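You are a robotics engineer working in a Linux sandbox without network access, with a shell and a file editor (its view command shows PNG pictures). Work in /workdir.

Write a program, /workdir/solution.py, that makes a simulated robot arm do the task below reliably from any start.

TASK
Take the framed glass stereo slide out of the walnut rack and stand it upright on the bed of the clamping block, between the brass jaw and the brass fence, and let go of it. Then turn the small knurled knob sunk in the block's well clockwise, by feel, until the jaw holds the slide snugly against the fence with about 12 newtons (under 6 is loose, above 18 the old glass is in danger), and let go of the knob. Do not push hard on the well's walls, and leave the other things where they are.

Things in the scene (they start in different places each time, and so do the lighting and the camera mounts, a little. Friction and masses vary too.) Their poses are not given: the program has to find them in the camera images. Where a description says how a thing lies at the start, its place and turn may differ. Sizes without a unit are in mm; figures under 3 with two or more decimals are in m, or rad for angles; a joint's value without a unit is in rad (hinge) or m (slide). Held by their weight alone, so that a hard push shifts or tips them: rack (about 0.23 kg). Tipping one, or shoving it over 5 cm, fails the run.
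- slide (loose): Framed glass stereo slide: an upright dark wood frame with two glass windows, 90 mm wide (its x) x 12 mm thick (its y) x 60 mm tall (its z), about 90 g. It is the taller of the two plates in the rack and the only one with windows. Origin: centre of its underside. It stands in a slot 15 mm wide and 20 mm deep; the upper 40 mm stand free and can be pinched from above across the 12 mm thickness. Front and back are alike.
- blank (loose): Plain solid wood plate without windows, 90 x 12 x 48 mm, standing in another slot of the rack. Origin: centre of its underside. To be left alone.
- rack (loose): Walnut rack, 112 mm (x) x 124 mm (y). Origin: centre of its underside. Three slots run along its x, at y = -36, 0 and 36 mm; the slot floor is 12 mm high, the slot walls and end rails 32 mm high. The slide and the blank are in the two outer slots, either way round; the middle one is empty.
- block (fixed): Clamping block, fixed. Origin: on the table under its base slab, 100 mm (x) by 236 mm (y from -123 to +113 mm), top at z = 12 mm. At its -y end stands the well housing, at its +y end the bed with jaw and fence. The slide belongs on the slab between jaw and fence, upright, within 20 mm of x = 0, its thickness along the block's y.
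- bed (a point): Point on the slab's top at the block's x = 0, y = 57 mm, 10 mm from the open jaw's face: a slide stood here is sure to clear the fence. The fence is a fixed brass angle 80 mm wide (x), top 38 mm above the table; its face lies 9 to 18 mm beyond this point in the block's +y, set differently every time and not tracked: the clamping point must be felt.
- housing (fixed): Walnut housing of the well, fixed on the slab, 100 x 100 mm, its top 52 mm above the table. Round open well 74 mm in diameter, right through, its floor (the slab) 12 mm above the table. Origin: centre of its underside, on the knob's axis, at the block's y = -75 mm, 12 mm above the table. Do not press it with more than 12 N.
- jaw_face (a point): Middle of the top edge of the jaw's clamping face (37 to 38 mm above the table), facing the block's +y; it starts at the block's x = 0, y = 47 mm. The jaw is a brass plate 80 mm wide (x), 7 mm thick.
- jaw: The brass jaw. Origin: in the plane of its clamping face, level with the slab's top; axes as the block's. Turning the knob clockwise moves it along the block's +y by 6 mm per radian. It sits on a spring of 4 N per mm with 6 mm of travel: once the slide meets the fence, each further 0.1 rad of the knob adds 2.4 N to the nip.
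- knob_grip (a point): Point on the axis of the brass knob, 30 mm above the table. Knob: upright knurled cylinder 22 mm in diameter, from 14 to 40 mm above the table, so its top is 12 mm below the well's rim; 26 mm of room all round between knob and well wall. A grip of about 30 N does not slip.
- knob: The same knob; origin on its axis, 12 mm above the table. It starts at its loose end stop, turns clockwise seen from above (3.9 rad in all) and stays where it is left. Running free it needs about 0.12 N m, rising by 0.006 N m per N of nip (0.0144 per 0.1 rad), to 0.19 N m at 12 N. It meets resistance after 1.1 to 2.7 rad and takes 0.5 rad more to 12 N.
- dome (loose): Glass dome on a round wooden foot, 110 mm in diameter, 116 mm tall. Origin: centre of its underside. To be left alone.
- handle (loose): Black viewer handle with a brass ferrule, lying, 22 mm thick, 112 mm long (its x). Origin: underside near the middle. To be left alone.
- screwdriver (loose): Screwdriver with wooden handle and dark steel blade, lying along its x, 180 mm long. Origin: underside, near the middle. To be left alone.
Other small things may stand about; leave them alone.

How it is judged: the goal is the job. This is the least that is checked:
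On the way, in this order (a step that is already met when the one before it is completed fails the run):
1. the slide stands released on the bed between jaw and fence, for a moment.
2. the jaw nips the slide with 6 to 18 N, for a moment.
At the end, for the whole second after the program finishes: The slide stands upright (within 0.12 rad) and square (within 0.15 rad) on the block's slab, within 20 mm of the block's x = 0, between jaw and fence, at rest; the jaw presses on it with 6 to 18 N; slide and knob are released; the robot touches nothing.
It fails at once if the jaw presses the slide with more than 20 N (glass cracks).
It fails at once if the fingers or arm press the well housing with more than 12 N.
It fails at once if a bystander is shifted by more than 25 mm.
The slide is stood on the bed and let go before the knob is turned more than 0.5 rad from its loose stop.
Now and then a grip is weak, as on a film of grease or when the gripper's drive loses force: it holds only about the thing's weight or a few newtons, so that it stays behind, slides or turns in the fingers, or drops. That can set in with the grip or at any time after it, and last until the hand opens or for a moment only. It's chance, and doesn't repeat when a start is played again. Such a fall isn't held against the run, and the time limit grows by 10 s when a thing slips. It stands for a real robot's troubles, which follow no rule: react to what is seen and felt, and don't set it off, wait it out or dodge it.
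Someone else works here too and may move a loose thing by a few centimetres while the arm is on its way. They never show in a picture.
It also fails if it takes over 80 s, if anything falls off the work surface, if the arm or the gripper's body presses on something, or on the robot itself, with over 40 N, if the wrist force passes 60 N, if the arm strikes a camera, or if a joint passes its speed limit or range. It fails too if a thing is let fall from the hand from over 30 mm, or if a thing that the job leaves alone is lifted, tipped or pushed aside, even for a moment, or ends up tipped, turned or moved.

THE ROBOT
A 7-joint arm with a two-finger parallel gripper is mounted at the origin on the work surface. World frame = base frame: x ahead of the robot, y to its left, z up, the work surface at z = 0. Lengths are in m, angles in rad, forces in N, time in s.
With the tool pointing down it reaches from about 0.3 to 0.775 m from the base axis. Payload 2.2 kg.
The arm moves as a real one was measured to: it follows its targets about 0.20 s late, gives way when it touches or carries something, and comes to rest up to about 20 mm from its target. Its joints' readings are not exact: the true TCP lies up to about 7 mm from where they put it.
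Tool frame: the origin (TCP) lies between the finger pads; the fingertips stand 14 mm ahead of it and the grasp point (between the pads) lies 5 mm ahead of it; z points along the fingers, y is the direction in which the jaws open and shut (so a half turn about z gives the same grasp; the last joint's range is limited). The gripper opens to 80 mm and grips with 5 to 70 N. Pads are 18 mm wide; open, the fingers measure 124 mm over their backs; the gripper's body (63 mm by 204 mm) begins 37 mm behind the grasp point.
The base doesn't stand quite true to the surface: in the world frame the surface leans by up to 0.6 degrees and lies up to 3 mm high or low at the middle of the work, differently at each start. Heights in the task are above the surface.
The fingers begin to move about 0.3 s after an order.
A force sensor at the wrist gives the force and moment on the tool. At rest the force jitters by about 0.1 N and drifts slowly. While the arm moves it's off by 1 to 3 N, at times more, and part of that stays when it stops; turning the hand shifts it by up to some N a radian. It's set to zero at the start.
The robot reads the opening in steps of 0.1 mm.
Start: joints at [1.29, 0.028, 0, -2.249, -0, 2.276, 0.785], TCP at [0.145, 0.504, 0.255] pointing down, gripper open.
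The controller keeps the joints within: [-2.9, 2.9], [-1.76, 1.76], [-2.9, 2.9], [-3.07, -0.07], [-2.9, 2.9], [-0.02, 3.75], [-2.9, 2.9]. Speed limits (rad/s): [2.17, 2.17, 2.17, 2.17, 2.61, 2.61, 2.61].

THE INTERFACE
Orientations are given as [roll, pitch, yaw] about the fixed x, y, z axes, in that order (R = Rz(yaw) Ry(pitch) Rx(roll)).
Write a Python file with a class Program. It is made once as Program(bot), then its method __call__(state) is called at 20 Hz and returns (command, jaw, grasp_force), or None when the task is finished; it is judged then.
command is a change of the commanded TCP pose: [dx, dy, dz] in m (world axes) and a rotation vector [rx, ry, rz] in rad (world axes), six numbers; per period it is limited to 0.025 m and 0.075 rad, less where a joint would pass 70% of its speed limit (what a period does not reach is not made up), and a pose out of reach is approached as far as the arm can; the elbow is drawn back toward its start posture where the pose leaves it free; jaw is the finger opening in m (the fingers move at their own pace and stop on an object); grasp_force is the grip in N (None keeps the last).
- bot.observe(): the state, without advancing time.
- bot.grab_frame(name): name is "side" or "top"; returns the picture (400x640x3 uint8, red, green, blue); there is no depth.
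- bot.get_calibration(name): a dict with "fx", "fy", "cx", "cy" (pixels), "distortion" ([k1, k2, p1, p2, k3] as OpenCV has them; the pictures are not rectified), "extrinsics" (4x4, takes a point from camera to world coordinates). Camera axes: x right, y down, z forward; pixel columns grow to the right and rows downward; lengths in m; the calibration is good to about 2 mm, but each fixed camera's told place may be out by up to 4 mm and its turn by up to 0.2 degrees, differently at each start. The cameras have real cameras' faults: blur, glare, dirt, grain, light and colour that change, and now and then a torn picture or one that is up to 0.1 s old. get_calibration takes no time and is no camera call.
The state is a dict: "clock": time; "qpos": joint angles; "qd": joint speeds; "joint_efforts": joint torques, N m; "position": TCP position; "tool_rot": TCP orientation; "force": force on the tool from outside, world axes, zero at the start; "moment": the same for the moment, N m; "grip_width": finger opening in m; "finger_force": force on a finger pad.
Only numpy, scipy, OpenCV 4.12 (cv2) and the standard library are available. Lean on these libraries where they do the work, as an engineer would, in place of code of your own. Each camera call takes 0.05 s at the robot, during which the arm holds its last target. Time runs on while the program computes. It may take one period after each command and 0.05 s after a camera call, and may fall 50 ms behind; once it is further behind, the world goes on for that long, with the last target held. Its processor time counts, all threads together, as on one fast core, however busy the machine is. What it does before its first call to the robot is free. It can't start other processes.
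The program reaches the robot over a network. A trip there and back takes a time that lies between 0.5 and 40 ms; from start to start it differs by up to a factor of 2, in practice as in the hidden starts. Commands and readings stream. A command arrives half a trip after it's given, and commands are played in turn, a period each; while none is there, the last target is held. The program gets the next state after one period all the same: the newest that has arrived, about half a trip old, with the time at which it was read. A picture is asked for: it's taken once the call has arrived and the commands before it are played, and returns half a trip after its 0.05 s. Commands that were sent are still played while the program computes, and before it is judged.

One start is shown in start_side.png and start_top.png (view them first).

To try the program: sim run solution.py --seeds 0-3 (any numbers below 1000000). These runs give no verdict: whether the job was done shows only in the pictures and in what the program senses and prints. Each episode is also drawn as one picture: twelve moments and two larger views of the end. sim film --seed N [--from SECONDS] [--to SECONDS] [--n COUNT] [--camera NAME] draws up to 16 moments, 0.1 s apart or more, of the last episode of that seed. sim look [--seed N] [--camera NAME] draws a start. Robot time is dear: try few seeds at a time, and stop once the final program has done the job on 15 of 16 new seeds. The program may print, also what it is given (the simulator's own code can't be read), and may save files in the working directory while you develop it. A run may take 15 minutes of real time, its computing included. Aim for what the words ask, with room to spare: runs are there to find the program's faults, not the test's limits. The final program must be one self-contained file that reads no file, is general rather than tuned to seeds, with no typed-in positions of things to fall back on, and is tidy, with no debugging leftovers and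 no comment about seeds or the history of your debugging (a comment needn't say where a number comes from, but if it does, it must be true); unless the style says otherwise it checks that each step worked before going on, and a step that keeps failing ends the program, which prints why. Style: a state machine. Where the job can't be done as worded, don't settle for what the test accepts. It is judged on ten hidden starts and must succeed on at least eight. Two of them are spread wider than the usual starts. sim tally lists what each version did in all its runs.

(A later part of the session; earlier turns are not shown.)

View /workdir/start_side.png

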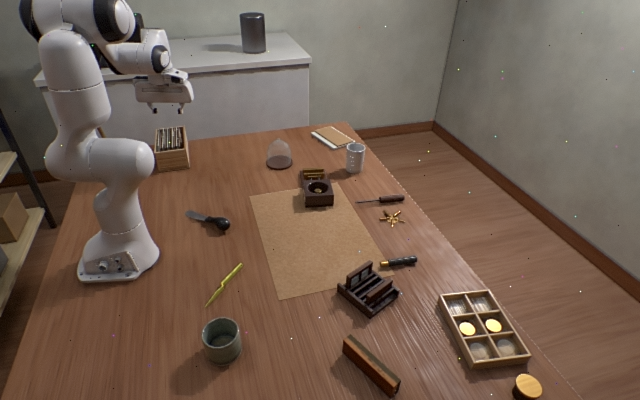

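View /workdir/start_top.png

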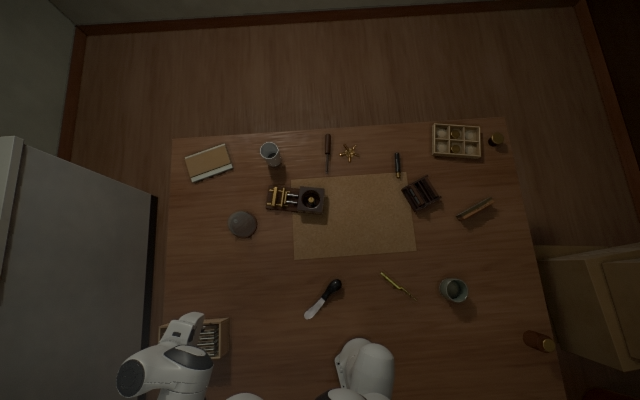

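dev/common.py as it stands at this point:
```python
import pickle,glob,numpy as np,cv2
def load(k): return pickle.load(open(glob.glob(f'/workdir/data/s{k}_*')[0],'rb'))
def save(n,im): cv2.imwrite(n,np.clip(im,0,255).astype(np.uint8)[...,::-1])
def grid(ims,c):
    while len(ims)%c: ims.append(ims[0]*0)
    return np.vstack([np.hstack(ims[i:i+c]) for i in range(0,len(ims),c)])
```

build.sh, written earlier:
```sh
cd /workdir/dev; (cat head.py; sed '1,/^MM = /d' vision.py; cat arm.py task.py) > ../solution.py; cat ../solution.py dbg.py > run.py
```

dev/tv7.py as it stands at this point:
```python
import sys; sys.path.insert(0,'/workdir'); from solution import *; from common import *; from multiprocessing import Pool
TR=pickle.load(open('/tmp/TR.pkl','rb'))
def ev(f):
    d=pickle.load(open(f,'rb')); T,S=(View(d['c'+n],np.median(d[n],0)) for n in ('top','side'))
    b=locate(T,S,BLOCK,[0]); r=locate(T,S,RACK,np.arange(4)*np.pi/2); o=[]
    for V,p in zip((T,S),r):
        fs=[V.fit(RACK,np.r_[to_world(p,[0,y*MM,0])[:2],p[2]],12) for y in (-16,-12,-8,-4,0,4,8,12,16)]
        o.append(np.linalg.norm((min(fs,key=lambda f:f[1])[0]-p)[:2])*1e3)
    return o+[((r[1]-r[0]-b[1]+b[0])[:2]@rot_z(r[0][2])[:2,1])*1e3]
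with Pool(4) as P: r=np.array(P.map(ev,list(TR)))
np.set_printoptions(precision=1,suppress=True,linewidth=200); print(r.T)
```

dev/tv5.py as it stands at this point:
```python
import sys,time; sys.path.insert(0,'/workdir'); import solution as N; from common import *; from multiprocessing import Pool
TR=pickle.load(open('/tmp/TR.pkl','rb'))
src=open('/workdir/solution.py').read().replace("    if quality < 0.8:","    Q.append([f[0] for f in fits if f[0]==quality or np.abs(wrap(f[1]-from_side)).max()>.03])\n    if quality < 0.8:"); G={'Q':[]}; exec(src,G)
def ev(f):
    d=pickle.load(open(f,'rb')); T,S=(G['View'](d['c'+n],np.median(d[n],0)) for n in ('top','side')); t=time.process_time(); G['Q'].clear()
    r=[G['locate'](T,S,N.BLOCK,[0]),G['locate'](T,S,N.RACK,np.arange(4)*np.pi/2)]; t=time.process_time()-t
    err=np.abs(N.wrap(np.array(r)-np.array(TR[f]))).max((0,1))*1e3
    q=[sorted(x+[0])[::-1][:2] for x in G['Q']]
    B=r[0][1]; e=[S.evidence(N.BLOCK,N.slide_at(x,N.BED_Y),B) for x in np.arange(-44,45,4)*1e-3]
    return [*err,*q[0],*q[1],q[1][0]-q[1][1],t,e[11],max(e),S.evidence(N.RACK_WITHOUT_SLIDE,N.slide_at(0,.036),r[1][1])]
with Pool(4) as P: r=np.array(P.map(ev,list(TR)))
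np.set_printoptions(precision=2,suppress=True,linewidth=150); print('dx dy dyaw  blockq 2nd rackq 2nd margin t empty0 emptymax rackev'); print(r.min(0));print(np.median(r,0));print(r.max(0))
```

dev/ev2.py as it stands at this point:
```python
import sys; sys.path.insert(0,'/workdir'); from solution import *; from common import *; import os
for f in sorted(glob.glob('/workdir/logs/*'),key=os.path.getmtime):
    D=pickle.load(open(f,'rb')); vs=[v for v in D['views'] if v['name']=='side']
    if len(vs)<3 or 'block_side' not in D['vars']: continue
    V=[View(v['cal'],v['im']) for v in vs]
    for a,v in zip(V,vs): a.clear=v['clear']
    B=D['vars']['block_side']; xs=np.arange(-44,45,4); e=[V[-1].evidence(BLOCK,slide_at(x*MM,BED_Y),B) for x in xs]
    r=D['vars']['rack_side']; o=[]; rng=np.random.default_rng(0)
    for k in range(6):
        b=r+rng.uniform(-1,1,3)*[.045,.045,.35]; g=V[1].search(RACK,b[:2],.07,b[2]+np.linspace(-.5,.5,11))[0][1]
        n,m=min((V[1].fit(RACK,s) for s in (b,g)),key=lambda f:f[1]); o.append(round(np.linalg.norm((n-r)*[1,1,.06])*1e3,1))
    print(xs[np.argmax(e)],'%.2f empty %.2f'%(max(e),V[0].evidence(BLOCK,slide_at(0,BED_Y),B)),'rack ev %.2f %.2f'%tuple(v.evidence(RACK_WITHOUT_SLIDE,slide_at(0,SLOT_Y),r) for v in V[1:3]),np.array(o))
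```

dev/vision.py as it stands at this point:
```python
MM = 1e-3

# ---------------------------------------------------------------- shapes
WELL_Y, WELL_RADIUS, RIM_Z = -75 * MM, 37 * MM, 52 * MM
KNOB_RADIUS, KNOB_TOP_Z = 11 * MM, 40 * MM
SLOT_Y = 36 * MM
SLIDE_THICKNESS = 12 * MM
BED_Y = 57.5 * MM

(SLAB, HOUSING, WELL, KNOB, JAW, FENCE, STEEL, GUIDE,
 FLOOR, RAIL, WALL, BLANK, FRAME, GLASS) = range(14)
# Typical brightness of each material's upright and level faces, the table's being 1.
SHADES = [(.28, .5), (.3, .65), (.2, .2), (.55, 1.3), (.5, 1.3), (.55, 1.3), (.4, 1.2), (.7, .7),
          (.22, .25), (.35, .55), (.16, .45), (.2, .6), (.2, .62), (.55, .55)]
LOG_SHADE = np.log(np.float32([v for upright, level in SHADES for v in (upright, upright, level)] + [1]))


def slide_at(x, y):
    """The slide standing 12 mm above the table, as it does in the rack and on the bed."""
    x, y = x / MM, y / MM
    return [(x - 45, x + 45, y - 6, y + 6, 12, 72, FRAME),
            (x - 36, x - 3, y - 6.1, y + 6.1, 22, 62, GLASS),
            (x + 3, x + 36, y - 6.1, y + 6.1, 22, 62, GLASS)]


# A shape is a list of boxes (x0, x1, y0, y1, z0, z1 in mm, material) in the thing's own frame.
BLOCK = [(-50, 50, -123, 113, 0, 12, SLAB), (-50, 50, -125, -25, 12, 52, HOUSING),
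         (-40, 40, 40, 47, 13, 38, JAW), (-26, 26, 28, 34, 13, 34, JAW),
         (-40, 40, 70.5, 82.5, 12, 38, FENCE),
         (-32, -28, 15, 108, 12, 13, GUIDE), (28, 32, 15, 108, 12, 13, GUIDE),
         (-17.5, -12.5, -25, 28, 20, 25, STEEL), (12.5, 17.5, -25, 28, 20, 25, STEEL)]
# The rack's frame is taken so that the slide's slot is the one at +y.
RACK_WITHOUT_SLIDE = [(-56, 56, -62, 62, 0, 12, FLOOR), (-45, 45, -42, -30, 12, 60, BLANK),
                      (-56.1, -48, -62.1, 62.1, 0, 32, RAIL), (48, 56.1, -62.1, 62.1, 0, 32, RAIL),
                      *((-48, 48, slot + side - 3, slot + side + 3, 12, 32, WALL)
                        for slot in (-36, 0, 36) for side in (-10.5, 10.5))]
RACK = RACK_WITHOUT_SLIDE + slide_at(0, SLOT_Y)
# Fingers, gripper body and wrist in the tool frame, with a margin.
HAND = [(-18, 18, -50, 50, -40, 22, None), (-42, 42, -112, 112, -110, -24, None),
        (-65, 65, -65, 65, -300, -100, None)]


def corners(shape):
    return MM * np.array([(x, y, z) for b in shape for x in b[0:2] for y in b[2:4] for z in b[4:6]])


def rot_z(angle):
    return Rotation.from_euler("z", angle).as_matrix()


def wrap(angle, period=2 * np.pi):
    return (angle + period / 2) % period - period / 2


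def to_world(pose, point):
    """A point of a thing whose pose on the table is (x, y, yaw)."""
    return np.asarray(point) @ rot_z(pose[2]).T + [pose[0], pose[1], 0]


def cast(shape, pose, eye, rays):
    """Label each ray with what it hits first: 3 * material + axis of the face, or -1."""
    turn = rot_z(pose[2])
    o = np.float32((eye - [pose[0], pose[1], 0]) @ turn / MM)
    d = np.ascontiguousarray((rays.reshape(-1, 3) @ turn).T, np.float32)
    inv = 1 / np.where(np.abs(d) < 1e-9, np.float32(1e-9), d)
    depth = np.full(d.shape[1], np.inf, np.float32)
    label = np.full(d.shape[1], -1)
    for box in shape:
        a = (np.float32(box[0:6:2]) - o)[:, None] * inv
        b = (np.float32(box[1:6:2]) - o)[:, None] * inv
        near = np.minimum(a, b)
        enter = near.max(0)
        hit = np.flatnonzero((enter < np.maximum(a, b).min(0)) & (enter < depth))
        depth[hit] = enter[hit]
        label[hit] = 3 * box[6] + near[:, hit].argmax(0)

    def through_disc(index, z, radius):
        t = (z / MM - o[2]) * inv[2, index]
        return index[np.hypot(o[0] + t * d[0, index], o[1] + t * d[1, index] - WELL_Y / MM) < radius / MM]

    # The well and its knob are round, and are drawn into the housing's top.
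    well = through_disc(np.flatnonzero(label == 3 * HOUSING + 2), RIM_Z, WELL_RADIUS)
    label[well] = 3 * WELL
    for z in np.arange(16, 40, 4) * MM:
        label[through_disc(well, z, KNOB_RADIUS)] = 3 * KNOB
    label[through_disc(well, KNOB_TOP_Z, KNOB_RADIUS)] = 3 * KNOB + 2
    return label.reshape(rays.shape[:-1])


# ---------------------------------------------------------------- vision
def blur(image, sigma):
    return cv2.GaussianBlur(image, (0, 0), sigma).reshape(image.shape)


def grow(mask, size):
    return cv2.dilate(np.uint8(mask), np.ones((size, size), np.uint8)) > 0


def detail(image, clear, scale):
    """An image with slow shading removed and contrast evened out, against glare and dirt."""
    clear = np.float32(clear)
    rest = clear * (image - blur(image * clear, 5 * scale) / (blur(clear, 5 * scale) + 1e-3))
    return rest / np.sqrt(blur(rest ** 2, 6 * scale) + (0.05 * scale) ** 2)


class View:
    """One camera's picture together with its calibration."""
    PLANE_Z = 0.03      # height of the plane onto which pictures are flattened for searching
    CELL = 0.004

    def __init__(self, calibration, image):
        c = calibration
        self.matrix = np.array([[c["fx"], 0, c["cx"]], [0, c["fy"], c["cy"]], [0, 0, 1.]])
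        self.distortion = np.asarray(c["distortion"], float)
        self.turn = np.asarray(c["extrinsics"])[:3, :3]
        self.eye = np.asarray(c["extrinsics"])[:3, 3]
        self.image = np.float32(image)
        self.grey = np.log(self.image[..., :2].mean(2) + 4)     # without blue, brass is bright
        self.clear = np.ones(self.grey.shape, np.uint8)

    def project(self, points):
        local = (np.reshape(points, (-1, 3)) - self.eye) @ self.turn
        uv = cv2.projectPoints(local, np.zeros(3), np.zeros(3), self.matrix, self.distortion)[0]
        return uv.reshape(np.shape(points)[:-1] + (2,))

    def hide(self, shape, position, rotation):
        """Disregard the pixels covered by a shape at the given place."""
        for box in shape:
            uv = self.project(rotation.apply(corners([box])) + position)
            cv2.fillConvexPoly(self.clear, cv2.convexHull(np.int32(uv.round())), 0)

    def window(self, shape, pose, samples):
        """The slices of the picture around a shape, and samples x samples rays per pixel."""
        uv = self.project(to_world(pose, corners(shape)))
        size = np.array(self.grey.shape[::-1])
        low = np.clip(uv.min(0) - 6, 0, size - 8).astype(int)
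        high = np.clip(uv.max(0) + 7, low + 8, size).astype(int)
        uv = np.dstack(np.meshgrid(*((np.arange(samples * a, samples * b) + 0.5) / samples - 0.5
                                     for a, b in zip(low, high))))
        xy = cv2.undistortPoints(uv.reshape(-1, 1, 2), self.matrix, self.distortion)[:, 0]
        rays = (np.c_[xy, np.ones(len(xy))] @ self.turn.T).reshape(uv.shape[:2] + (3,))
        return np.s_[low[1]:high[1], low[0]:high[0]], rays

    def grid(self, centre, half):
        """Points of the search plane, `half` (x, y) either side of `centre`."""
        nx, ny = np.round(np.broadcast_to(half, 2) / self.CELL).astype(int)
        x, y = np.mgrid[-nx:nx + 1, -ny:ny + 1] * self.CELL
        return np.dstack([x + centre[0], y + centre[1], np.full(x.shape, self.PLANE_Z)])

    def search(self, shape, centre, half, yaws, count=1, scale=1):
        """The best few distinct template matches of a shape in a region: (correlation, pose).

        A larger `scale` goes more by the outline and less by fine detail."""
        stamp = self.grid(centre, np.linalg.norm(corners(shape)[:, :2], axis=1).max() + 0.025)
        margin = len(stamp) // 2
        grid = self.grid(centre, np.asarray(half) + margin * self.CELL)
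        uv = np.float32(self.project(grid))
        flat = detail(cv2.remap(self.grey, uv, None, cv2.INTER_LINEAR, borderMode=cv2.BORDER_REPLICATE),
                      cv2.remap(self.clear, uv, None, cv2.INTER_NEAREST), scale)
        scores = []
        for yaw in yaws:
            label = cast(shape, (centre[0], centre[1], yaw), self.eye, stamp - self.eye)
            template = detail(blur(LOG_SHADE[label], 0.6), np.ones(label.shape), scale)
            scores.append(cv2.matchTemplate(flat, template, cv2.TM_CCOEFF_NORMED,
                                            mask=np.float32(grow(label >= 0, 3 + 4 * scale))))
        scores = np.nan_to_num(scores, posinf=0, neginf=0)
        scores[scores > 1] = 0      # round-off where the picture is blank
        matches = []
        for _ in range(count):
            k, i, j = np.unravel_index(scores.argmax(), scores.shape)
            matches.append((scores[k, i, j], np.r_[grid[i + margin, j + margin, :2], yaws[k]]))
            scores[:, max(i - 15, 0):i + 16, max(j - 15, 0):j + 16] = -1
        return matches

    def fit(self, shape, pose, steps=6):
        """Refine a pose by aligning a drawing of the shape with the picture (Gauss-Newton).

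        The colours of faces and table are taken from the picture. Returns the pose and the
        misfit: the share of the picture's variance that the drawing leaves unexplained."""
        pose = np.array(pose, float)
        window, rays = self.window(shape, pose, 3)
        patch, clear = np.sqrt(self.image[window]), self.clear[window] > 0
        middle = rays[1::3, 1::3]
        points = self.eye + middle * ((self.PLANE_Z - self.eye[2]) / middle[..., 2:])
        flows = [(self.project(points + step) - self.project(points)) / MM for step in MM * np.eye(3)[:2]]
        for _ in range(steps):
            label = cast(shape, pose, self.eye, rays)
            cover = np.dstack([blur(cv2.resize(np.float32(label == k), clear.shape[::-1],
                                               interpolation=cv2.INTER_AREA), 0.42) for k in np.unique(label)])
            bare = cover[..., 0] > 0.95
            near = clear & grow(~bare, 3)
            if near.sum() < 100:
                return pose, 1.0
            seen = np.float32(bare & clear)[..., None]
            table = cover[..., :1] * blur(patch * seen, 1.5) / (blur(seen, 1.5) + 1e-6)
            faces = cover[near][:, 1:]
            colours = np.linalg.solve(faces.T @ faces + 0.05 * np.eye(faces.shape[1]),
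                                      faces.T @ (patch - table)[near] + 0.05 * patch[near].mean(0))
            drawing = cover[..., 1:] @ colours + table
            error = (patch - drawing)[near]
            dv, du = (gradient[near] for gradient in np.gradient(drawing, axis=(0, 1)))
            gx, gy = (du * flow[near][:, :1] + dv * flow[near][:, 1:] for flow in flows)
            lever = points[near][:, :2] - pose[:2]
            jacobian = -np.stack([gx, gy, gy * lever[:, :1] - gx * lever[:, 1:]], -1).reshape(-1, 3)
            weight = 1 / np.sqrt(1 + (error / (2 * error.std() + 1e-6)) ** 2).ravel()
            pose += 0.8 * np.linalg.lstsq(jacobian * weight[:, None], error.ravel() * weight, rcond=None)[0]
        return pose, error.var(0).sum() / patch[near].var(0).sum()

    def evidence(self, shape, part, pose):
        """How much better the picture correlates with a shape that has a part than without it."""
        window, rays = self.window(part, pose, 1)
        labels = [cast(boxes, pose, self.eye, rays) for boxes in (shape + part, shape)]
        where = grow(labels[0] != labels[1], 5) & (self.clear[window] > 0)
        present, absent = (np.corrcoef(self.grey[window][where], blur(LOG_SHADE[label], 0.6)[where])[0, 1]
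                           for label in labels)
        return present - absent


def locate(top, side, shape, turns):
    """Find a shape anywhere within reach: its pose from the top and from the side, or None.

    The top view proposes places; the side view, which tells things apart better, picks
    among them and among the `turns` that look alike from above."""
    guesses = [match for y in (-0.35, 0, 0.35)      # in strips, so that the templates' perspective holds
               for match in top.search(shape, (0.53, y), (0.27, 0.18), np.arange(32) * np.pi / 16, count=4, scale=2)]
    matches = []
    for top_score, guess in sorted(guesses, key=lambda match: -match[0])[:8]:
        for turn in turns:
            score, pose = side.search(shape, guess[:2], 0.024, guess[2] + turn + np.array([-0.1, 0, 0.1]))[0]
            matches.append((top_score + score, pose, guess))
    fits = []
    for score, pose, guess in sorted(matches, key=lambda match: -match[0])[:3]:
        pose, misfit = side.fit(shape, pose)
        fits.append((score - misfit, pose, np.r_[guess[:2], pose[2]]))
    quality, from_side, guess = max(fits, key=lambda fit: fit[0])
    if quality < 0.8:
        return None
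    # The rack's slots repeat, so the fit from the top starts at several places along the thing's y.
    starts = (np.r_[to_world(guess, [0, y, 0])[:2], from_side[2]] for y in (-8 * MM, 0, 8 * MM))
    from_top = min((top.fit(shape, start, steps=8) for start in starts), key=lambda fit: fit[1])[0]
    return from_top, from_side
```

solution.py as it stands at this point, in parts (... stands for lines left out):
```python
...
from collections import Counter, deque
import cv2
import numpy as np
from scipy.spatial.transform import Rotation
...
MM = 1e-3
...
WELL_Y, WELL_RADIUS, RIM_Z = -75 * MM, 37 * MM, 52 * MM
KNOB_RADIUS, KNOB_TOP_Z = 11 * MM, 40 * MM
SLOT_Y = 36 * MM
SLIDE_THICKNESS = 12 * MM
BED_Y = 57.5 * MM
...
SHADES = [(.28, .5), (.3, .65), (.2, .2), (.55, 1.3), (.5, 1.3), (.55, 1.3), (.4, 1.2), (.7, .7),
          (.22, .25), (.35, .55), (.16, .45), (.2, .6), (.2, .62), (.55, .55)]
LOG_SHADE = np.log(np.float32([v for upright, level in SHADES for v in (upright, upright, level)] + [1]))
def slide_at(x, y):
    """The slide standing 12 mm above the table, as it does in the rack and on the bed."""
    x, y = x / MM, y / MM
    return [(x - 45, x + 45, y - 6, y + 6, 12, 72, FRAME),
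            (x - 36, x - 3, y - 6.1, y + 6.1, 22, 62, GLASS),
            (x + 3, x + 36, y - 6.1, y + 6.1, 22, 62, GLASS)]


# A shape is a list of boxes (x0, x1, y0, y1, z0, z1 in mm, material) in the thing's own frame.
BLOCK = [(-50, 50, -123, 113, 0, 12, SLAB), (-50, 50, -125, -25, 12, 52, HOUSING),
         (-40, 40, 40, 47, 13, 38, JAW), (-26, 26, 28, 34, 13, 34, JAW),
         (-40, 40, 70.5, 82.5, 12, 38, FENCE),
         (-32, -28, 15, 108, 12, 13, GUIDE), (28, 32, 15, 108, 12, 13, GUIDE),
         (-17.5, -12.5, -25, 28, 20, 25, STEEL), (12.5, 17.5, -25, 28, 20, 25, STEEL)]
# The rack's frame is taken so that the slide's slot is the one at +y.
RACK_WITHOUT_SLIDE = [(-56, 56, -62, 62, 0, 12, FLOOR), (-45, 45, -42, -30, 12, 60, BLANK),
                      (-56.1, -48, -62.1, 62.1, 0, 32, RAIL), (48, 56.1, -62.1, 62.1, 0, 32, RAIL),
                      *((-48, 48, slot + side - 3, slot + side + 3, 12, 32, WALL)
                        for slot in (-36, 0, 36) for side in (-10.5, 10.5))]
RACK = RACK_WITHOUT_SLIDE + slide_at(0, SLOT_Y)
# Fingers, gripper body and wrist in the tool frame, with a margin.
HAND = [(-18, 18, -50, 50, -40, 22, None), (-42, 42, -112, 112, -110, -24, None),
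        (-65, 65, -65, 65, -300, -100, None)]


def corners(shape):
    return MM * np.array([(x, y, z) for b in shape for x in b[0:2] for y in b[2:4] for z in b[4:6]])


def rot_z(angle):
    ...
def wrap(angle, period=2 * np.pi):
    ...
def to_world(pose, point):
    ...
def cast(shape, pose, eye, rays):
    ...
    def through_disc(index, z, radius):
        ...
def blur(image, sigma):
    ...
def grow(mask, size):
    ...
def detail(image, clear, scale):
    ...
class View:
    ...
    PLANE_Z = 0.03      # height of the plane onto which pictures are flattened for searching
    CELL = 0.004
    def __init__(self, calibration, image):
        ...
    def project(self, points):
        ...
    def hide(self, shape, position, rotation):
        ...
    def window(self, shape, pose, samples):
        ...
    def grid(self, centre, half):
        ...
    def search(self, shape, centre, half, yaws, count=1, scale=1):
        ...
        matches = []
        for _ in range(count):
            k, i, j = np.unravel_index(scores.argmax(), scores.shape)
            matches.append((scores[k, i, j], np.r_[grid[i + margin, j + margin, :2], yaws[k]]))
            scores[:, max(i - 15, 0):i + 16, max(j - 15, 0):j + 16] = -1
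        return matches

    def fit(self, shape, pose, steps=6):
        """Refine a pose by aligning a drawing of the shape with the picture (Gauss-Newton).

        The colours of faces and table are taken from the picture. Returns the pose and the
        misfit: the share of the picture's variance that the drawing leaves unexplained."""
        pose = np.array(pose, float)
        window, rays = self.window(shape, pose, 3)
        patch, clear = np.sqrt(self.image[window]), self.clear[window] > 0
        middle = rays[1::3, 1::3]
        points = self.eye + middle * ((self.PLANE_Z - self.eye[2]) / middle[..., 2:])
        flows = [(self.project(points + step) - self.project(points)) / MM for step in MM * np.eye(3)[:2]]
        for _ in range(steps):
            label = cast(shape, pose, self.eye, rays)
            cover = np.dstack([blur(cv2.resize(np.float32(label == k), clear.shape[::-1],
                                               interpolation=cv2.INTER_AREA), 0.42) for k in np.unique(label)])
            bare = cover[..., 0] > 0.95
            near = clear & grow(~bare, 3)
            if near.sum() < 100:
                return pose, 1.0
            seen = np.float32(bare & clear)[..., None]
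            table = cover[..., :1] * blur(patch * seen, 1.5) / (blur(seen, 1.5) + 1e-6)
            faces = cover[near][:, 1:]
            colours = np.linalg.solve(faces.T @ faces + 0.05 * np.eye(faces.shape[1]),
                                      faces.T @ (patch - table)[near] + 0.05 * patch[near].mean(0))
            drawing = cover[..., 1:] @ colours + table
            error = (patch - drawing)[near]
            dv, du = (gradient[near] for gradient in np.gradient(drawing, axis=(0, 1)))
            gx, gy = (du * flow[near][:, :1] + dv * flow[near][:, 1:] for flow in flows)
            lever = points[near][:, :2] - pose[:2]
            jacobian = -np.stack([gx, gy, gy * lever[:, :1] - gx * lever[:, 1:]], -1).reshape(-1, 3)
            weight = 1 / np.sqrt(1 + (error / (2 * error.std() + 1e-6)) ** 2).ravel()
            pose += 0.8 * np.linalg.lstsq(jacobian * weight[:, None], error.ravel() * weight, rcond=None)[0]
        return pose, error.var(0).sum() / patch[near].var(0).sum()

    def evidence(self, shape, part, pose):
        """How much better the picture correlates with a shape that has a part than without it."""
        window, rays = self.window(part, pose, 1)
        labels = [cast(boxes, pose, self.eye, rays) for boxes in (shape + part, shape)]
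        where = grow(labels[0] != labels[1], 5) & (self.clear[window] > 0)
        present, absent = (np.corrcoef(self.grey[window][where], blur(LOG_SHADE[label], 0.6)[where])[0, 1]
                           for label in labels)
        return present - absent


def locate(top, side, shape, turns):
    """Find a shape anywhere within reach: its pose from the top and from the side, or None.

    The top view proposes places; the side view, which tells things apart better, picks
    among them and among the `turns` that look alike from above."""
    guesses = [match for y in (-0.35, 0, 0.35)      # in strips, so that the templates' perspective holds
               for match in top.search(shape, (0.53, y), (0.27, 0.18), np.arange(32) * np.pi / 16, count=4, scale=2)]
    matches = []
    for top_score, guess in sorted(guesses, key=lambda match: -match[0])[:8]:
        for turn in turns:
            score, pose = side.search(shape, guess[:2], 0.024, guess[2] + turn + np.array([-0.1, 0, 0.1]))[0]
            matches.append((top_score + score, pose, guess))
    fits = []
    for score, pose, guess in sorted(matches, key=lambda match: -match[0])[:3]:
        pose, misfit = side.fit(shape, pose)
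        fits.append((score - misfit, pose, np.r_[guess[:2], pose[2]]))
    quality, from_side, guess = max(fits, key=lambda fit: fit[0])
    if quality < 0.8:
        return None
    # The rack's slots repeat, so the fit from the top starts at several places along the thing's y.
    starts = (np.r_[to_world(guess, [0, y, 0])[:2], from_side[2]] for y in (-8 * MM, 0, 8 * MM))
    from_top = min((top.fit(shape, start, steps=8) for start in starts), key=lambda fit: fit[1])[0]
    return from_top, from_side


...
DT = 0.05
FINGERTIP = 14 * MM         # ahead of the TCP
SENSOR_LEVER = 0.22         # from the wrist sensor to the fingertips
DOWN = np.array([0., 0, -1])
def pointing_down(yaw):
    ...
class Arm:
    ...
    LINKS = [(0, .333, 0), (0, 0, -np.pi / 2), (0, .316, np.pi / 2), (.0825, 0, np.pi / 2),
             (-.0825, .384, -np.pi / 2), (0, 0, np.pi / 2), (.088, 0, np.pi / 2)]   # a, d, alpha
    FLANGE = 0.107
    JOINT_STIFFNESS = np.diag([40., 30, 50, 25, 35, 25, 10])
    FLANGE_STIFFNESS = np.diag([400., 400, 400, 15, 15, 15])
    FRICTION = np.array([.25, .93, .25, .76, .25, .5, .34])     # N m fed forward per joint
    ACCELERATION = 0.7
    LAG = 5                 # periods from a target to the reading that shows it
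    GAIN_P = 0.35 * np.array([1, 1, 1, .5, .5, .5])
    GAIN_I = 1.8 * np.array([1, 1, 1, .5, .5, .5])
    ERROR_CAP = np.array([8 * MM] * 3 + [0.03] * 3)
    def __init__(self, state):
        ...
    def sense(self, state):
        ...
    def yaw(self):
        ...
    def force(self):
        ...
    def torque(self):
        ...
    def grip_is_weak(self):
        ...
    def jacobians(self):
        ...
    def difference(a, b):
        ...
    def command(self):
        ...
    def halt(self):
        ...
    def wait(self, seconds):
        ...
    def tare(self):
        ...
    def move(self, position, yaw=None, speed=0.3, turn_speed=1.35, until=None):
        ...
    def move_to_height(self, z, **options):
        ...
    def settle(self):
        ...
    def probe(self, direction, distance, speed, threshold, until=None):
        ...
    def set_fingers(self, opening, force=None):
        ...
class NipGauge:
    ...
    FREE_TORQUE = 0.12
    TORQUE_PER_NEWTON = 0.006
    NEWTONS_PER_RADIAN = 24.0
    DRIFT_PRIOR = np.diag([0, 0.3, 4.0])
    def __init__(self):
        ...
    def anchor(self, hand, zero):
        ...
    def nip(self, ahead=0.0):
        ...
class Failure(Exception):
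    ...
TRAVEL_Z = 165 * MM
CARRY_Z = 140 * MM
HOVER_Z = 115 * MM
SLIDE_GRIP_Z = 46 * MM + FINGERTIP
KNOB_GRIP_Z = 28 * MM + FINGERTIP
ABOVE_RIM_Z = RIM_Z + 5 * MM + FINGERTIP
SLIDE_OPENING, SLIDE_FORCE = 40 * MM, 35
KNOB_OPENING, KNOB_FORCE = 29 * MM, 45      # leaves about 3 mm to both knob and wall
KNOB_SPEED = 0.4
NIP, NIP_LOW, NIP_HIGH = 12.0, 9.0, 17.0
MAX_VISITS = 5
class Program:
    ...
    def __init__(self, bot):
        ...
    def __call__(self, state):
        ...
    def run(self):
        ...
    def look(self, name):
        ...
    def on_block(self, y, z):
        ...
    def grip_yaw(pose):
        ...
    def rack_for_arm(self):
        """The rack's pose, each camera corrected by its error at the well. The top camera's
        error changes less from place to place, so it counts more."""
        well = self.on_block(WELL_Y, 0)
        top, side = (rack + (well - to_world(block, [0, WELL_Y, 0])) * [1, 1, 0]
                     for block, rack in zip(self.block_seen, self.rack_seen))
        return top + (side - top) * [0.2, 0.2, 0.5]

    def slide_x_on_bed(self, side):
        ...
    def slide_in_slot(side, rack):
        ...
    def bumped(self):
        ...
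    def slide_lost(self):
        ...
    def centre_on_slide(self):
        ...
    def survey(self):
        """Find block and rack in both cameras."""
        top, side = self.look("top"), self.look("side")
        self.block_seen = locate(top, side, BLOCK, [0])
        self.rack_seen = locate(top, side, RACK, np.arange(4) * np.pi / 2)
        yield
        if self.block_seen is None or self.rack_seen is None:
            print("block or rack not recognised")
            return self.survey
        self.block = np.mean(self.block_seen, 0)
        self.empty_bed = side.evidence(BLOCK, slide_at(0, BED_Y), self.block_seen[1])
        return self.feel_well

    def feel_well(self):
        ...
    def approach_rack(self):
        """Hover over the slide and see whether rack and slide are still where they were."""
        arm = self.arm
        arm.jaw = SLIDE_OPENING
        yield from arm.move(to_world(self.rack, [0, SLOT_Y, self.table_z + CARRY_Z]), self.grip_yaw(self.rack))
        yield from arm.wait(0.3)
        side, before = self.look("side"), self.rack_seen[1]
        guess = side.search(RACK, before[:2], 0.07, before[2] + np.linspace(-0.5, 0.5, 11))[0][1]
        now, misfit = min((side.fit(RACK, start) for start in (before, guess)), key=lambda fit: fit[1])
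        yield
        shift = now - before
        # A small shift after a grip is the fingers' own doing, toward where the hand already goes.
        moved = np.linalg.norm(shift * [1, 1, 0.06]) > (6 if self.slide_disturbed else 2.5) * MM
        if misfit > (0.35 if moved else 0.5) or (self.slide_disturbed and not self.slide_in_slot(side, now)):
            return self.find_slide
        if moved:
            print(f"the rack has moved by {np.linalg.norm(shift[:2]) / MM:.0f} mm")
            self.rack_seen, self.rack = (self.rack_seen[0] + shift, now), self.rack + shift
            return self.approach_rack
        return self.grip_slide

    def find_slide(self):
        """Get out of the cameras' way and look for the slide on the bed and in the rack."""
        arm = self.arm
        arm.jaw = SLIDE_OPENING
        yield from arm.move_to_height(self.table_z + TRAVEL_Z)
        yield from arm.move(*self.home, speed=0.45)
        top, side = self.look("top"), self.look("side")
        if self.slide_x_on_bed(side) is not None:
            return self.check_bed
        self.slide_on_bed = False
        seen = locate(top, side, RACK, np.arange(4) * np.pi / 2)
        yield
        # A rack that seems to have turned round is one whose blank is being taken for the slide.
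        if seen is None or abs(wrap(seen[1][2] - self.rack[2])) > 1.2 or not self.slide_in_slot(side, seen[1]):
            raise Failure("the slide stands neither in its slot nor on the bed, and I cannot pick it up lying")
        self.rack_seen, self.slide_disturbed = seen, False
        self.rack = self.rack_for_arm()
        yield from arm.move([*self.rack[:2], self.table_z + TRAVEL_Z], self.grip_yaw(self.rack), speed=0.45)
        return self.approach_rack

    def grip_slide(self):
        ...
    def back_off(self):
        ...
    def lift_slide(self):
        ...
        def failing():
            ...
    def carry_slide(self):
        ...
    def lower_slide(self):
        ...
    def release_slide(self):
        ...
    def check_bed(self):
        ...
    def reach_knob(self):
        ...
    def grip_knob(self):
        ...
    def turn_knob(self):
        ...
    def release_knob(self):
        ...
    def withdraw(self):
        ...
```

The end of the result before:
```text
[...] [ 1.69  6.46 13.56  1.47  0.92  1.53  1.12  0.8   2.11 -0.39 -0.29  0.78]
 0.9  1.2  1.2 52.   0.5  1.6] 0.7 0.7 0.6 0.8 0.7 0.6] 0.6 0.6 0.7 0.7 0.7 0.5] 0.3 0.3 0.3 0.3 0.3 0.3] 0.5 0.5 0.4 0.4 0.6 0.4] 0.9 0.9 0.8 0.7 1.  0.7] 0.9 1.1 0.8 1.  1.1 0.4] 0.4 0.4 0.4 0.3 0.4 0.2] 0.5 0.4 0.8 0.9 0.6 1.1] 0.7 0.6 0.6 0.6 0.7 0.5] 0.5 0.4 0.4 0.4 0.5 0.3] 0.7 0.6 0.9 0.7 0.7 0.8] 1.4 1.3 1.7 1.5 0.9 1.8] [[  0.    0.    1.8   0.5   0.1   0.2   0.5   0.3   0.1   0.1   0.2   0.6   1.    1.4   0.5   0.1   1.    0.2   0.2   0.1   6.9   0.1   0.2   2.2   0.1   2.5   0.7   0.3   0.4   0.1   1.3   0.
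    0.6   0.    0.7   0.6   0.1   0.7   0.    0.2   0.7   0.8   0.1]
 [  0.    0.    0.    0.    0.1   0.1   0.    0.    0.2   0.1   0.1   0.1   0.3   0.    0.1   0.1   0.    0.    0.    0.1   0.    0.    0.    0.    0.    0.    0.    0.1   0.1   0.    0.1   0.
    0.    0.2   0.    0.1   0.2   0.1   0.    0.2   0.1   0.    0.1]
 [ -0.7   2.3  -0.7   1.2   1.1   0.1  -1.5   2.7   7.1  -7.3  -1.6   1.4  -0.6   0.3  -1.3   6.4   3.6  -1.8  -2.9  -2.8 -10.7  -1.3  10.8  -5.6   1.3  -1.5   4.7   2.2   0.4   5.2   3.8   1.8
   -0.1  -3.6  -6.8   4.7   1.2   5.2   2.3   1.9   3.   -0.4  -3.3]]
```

```bash
cd /workdir/dev; cat > tv8.py <<'E'
from common import *; from multiprocessing import Pool
TR=pickle.load(open('/tmp/TR.pkl','rb'))
src=open('/workdir/solution.py').read().replace("np.sqrt(self.image[window]),","blur(np.sqrt(self.image[window]),P[0]),").replace("0.42) for k","np.hypot(.42,P[0])) for k").replace("> 0.95","> P[1]").replace("grow(~bare, 3)","grow(~bare, 3)")
P=[.01,.95]; exec(src)
SOLID=[b for b in RACK if b[6] not in (WALL,GLASS)]+[(-48,48,-49.5,49.5,12,32,WALL)]
MONO=[b[:6]+(RAIL,) for b in RACK]
def ev(a):
    f,bl,sh=a; P[:]=bl; d=pickle.load(open(f,'rb')); T=View(d['ctop'],np.median(d['top'],0)); b,r=map(np.array,TR[f])
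    ps=[T.fit({'r':RACK,'s':SOLID,'m':MONO}[sh],np.r_[to_world(r[0],[0,y*MM,0])[:2],r[1][2]],10)[0] for y in (-6,0,6)]
    ey=rot_z(r[0][2])[:2,1]; ey=ey*np.sign(ey[1])
    return np.ptp([p[:2]@ey for p in ps])*1e3,((r[1]-ps[1]-b[1]+b[0])[:2]@ey)*1e3,wrap(ps[1][2]-r[1][2])*1e3
with Pool(4) as W:
  for sh in 'rsm':
    for bl in ([.01,.95],[.7,.9],[1.1,.9]):
        r=np.array(W.map(ev,[(f,bl,sh) for f in TR])); print(sh,bl,'spread max %.1f med %.1f | side-top mean %.1f sd %.1f max %.1f | yaw sd %.0f'%(r[:,0].max(),np.median(r[:,0]),r[:,1].mean(),r[:,1].std(),abs(r[:,1]).max(),r[:,2].std()))
E
OMP_NUM_THREADS=1 python3 tv8.py
```

```text
r [0.01, 0.95] spread max 11.9 med 4.1 | side-top mean 0.5 sd 3.3 max 11.0 | yaw sd 9
r [0.7, 0.9] spread max 9.8 med 4.3 | side-top mean 0.8 sd 3.2 max 11.0 | yaw sd 9
r [1.1, 0.9] spread max 8.6 med 4.6 | side-top mean 1.3 sd 3.1 max 11.0 | yaw sd 11
s [0.01, 0.95] spread max 9.4 med 1.9 | side-top mean 1.0 sd 3.0 max 9.0 | yaw sd 10
s [0.7, 0.9] spread max 6.7 med 2.7 | side-top mean 0.8 sd 3.0 max 9.6 | yaw sd 10
s [1.1, 0.9] spread max 7.9 med 4.2 | side-top mean 0.9 sd 3.2 max 10.3 | yaw sd 12
m [0.01, 0.95] spread max 8.2 med 0.4 | side-top mean 3.3 sd 3.4 max 11.9 | yaw sd 10
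m [0.7, 0.9] spread max 8.3 med 0.2 | side-top mean 4.0 sd 3.4 max 12.5 | yaw sd 14
m [1.1, 0.9] spread max 6.7 med 0.2 | side-top mean 4.4 sd 3.4 max 13.4 | yaw sd 17
```

```bash
cd /workdir/dev; cp ../solution.py /tmp/sol_prev.py; python3 - <<'E'
s=open('vision.py').read()
s=s.replace("""            colours = np.linalg.solve(faces.T @ faces + 0.05 * np.eye(faces.shape[1]),
                                      faces.T @ (patch - table)[near] + 0.05 * patch[near].mean(0))
""","""            normal = faces.T @ faces + 0.05 * np.eye(faces.shape[1])
            colours = np.linalg.solve(normal, faces.T @ (patch - table)[near] + 0.05 * patch[near].mean(0))
""")
s=s.replace("""-1).reshape(-1, 3)
            weight""","""-1).reshape(-1, 9)
            # Leave out what a change of the colours would explain just as well.
            jacobian = (jacobian - faces @ np.linalg.solve(normal, faces.T @ jacobian)).reshape(-1, 3)
            weight""")
open('vision.py','w').write(s)
E
sh build.sh; sed -i "s/for sh in 'rsm'/for sh in 'rs'/; s/,\[1.1,.9\])/)/" tv8.py; OMP_NUM_THREADS=1 python3 tv8.py
```

```text
r [0.01, 0.95] spread max 12.2 med 1.1 | side-top mean 0.5 sd 3.3 max 11.0 | yaw sd 9
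r [0.7, 0.9] spread max 8.3 med 0.3 | side-top mean 0.7 sd 3.1 max 11.3 | yaw sd 9
s [0.01, 0.95] spread max 9.5 med 0.0 | side-top mean 1.0 sd 3.0 max 8.8 | yaw sd 10
s [0.7, 0.9] spread max 1.1 med 0.0 | side-top mean 0.7 sd 3.1 max 9.3 | yaw sd 10
```

```bash
cd /workdir/dev; python3 - <<'E'
s=open('vision.py').read()
s=s.replace("RACK = RACK_WITHOUT_SLIDE + slide_at(0, SLOT_Y)\n","""RACK = RACK_WITHOUT_SLIDE + slide_at(0, SLOT_Y)
# The slots are too fine for the top camera and would only mislead a fit.
PLAIN_RACK = [box for box in RACK if box[6] not in (WALL, GLASS)] + [(-48, 48, -49.5, 49.5, 12, 32, WALL)]
""")
s=s.replace("def fit(self, shape, pose, steps=6):","def fit(self, shape, pose, steps=6, soften=0.1):")
s=s.replace("np.sqrt(self.image[window]),","blur(np.sqrt(self.image[window]), soften),")
s=s.replace("""            cover = np.dstack([blur(cv2.resize(np.float32(label == k), clear.shape[::-1],
                                               interpolation=cv2.INTER_AREA), 0.42) for k in np.unique(label)])
""","""            cover = [cv2.resize(np.float32(label == k), clear.shape[::-1], interpolation=cv2.INTER_AREA)
                     for k in np.unique(label)]
            cover = blur(np.dstack(cover), np.hypot(0.42, soften))
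""").replace("cover[..., 0] > 0.95","cover[..., 0] > 0.92")
a=s.index("    # The rack's slots repeat")
s=s[:a]+"    return top.fit(top_shape, guess, steps=10, soften=0.7)[0], from_side\n"
s=s.replace("def locate(top, side, shape, turns):","def locate(top, side, shape, top_shape, turns):")
open('vision.py','w').write(s)
s=open('task.py').read()
s=s.replace("locate(top, side, BLOCK, [0])","locate(top, side, BLOCK, BLOCK, [0])").replace("locate(top, side, RACK, np","locate(top, side, RACK, PLAIN_RACK, np").replace("[0.2, 0.2, 0.5]","[0.3, 0.3, 0.6]")
open('task.py','w').write(s)
E
sed -i 's/N.BLOCK,\[0\]/N.BLOCK,N.BLOCK,[0]/; s/N.RACK,np.ar/N.RACK,N.PLAIN_RACK,np.ar/' tv5.py; sed -i 's/BLOCK,\[0\]/BLOCK,BLOCK,[0]/; s/S,RACK,np.ar/S,RACK,PLAIN_RACK,np.ar/' tv7.py; sh build.sh; export OMP_NUM_THREADS=1; python3 tv5.py; python3 ev2.py | cut -d'[' -f2 | tr '\n' ' '; echo; python3 tv7.py | tail -4; awk 'length>120' ../solution.py
```

```text
dx dy dyaw  blockq 2nd rackq 2nd margin t empty0 emptymax rackev
[ 0.02  0.13  0.5   1.14  0.24  1.19  0.4   0.25  1.77 -0.76 -0.76  0.2 ]
[ 0.47  0.73  4.81  1.29  0.74  1.36  0.78  0.64  1.88 -0.62 -0.56  0.45]
[ 3.32 14.8  15.91  1.47  0.92  1.52  1.11  0.8   2.31 -0.39 -0.29  0.78]
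 0.9  1.  25.5 52.3  0.7  1.1] 0.6 0.6 0.6 0.6 0.6 0.6] 0.6 0.6 0.7 0.7 0.6 0.5] 0.3 0.3 0.3 0.3 0.3 0.3] 0.5 0.5 0.4 0.4 0.5 0.4] 0.9 0.9 0.8 0.7 0.9 0.8] 0.8 0.9 0.8 1.  0.9 0.6] 0.3 0.3 0.3 0.3 0.3 0.2] 0.5 0.4 0.5 0.5 0.4 0.6] 0.6 0.6 0.6 0.6 0.6 0.6] 0.6 0.5 0.5 0.4 0.6 0.4] 0.6 0.6 0.8 0.7 0.7 0.7] 1.3 1.3 1.5 1.4 1.  1.6] 
 [ 0.   0.   0.   0.   0.1  0.   0.   0.   0.1  0.1  0.1  0.1  0.1  0.   0.   0.   0.   0.   0.   0.1  0.   0.   0.   0.   0.   0.   0.   0.   0.   0.   0.1  0.1  0.   0.1  0.   0.   0.1  0.2  0.
   0.2  0.1  0.   0.1]
 [-0.5  3.1  3.2  1.4  1.8 -0.  -2.1  3.7  6.5 -5.1 -0.6  1.7 -0.5  1.1 13.5  4.8  0.9 -3.2 -2.4 -2.6 -9.  -0.6  4.7 -2.8  0.1  2.2  4.4  1.7  2.7  3.6  3.5  2.5  0.  -4.2  1.5  5.3  1.   4.2  3.1
   2.9  3.9  2.  -2.5]]
```

```bash
cd /workdir/dev; python3 - <<'E'
s=open('vision.py').read()
s=s.replace("    def evidence(",'''    def best_fit(self, shape, pose, offsets, **options):
        """The best of the fits started at `offsets` along the thing's y, along which slots repeat."""
        starts = (np.r_[to_world(pose, [0, y, 0])[:2], pose[2]] for y in offsets)
        return min((self.fit(shape, start, **options) for start in starts), key=lambda fit: fit[1])

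    def evidence(''')
s=s.replace("top.fit(top_shape, guess, steps=10, soften=0.7)[0]","top.best_fit(top_shape, guess, (-0.012, 0, 0.012), steps=10, soften=0.7)[0]")
open('vision.py','w').write(s)
s=open('task.py').read()
a=s.index("        guess = side.search(RACK");b=s.index("        yield\n        shift")
s=s[:a]+'''        guess = side.search(RACK, before[:2], 0.07, before[2] + np.linspace(-0.5, 0.5, 11))[0][1]
        now, misfit = min(side.fit(RACK, before), side.best_fit(RACK, guess, np.arange(-2, 3) * 0.024),
                          key=lambda fit: fit[1])
'''+s[b:]
open('task.py','w').write(s)
s=open('ev2.py').read()
s=s.replace("min((V[1].fit(RACK,s) for s in (b,g)),key","min(V[1].fit(RACK,b),V[1].best_fit(RACK,g,np.arange(-2,3)*.024),key").replace("*1e3,1))","*1e3,1)); m>.3 and o.append(-m)")
open('ev2.py','w').write(s)
E
sh build.sh; export OMP_NUM_THREADS=1; python3 tv5.py; python3 ev2.py | cut -d'[' -f2 | tr '\n' ' '; echo; python3 tv7.py | tail -2; awk 'length>120' ../solution.py
```

```text
dx dy dyaw  blockq 2nd rackq 2nd margin t empty0 emptymax rackev
[ 0.02  0.15  0.69  1.14  0.24  1.19  0.4   0.25  1.88 -0.76 -0.76  0.2 ]
[ 0.5   0.8   5.09  1.29  0.74  1.36  0.78  0.64  1.96 -0.62 -0.56  0.45]
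[ 5.1   9.59 15.56  1.47  0.92  1.52  1.11  0.8   2.2  -0.39 -0.29  0.78]
25.3 25.4 25.3 52.3 25.3 25.4] 0.6 0.6 0.6 0.6 0.6 0.6] 0.6 0.6 0.7 0.7 0.6 0.5] 0.3 0.3 0.3 0.3 0.3 0.3] 0.5 0.5 0.4 0.4 0.5 0.4] 0.9 0.9 0.8 0.7 0.9 0.8] 0.8 0.9 0.8 1.  0.9 0.6] 0.3 0.3 0.3 0.3 0.3 0.2] 0.5 0.4 0.5 0.5 0.4 0.6] 0.6 0.6 0.6 0.6 0.6 0.6] 0.6 0.5 0.5 0.4 0.6 0.4] 0.6 0.6 0.8 0.7 0.7 0.7] 1.3 1.3 1.5 1.4 1.  1.6] 
 [-0.4  3.1  3.2  2.   1.8  0.3 -2.1  3.4  6.6 -6.9 -0.7  1.7 -0.7  0.5 -0.8  5.4  0.9 -3.2 -2.4 -2.4 -9.8 -0.6  6.9 -2.9  0.1  2.5  4.4  1.7  2.7  3.8  3.5  2.5 -0.  -3.5  1.2  4.   0.1  4.2  4.5
   2.9  3.4 11.4 -2.5]]
```

```bash
cd /workdir/dev; python3 - <<'E'
s=open('vision.py').read()
s=s.replace('''Returns the pose and the
        misfit: the share of the picture's variance that the drawing leaves unexplained."""''','''Returns the pose and a
        quality of up to 1: the picture's correlation with the materials' typical shades, less
        the share of its variance that the drawing leaves unexplained."""''')
s=s.replace("return pose, 1.0","return pose, -1.0")
s=s.replace("        return pose, error.var(0).sum() / patch[near].var(0).sum()","""        likeness = np.corrcoef(self.grey[window][near], cover[near] @ LOG_SHADE[np.unique(label)])[0, 1]
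        return pose, likeness - error.var(0).sum() / patch[near].var(0).sum()""")
s=s.replace("return min((self.fit(shape, start","return max((self.fit(shape, start")
s=s.replace("""        pose, misfit = side.fit(shape, pose)
        fits.append((score - misfit,""","""        pose, quality = side.fit(shape, pose)
        fits.append((score + quality,""")
open('vision.py','w').write(s)
E
sh build.sh; cat > ev2.py <<'E'
import sys; sys.path.insert(0,'/workdir'); from solution import *; from common import *; import os; from multiprocessing import Pool
def ev(f):
    D=pickle.load(open(f,'rb')); vs=[v for v in D['views'] if v['name']=='side']
    if len(vs)<2 or f[-13:-4] in('219405800','220155562'): return
    V=[View(v['cal'],v['im']) for v in vs]
    for a,v in zip(V,vs): a.clear=v['clear']
    r=D['vars']['rack_side'] if 'rack_side' in D['vars'] else D['vars']['rack_seen'][1]; r=V[0].fit(RACK,r)[0]; o=[]; rng=np.random.default_rng(0); q0=V[1].fit(RACK,r)[1]; wrong=-1
    for k in range(7):
        b=r+rng.uniform(-1,1,3)*[.045,.045,.35]*(k>0); g=V[1].search(RACK,b[:2],.07,b[2]+np.linspace(-.5,.5,11))[0][1]
        F=[V[1].fit(RACK,b)]+[V[1].best_fit(RACK,g,[y]) for y in np.arange(-2,3)*.024]; E=[np.linalg.norm((n-r)*[1,1,.06])*1e3 for n,m in F]
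        o.append(E[np.argmax([m for n,m in F])]); wrong=max([wrong]+[m for (n,m),e in zip(F,E) if e>6])
    return '%s z%.0f true %.2f wrong %.2f maxerr %.1f'%(f[-13:-4],vs[1]['pos'][2]*1e3,q0,wrong,max(o))
with Pool(4) as P: print('\n'.join(x for x in P.map(ev,sorted(glob.glob('/workdir/logs/*'))) if x))
E
export OMP_NUM_THREADS=1; python3 tv5.py; python3 ev2.py; python3 tv7.py | tail -2
```

```text
dx dy dyaw  blockq 2nd rackq 2nd margin t empty0 emptymax rackev
[ 0.02  0.15  0.5   1.95  0.37  1.82  0.71  0.39  1.95 -0.76 -0.76  0.2 ]
[ 0.53  0.73  5.9   2.16  1.43  2.22  1.27  1.01  2.08 -0.62 -0.56  0.45]
[ 3.66 15.24 15.56  2.36  1.59  2.43  1.75  1.35  2.58 -0.39 -0.29  0.78]
219331218 z118 true 0.67 wrong 0.44 maxerr 1.7
219439472 z116 true 0.61 wrong 0.05 maxerr 0.5
219441910 z111 true 0.47 wrong -0.06 maxerr 0.6
219442625 z118 true 0.57 wrong 0.01 maxerr 0.3
219442863 z115 true 0.62 wrong -0.10 maxerr 0.6
219516362 z118 true 0.74 wrong 0.02 maxerr 0.9
219518883 z116 true 0.48 wrong -0.15 maxerr 1.0
219519875 z115 true 0.75 wrong 0.04 maxerr 0.3
219520544 z118 true 0.59 wrong -0.07 maxerr 0.8
219556450 z117 true 0.60 wrong 0.02 maxerr 0.5
219561213 z113 true 0.63 wrong -0.06 maxerr 0.5
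219562146 z117 true 0.79 wrong 0.07 maxerr 0.5
219564305 z118 true 0.69 wrong -0.06 maxerr 1.7
220213058 z115 true 0.55 wrong -0.05 maxerr 0.8
220278360 z111 true 0.57 wrong 0.02 maxerr 0.8
220419283 z117 true 0.41 wrong 0.20 maxerr 0.5
220453538 z114 true 0.73 wrong -0.03 maxerr 0.6
220533976 z146 true 0.55 wrong -0.12 maxerr 1.5
220534589 z138 true 0.61 wrong 0.05 maxerr 0.8
220537003 z144 true 0.56 wrong -0.14 maxerr 0.8
220542519 z139 true 0.66 wrong -0.09 maxerr 1.0
220581052 z143 true 0.61 wrong -0.16 maxerr 0.7
220584134 z143 true 0.70 wrong -0.07 maxerr 0.5
220586023 z138 true 0.69 wrong -0.03 maxerr 0.2
220594697 z144 true 0.02 wrong -0.07 maxerr 1.9
221149326 z139 true 0.69 wrong 0.16 maxerr 0.4
221152213 z142 true 0.39 wrong -0.00 maxerr 0.2
221158114 z138 true 0.58 wrong -0.07 maxerr 0.3
 [-0.4  3.1  3.2  1.8  1.8  0.3 -2.1  3.4  6.5 -5.  -0.6 -5.5  0.   1.6 13.8  5.4  0.8 -3.2 -2.4 -2.4 -8.7 -0.6  1.5 -2.4  0.1  2.2  4.4  1.7  2.6 -1.6  3.5  2.5  0.  -3.5  1.5  3.8  1.   4.2  3.1
   2.9  3.4  2.  -2.4]]
```

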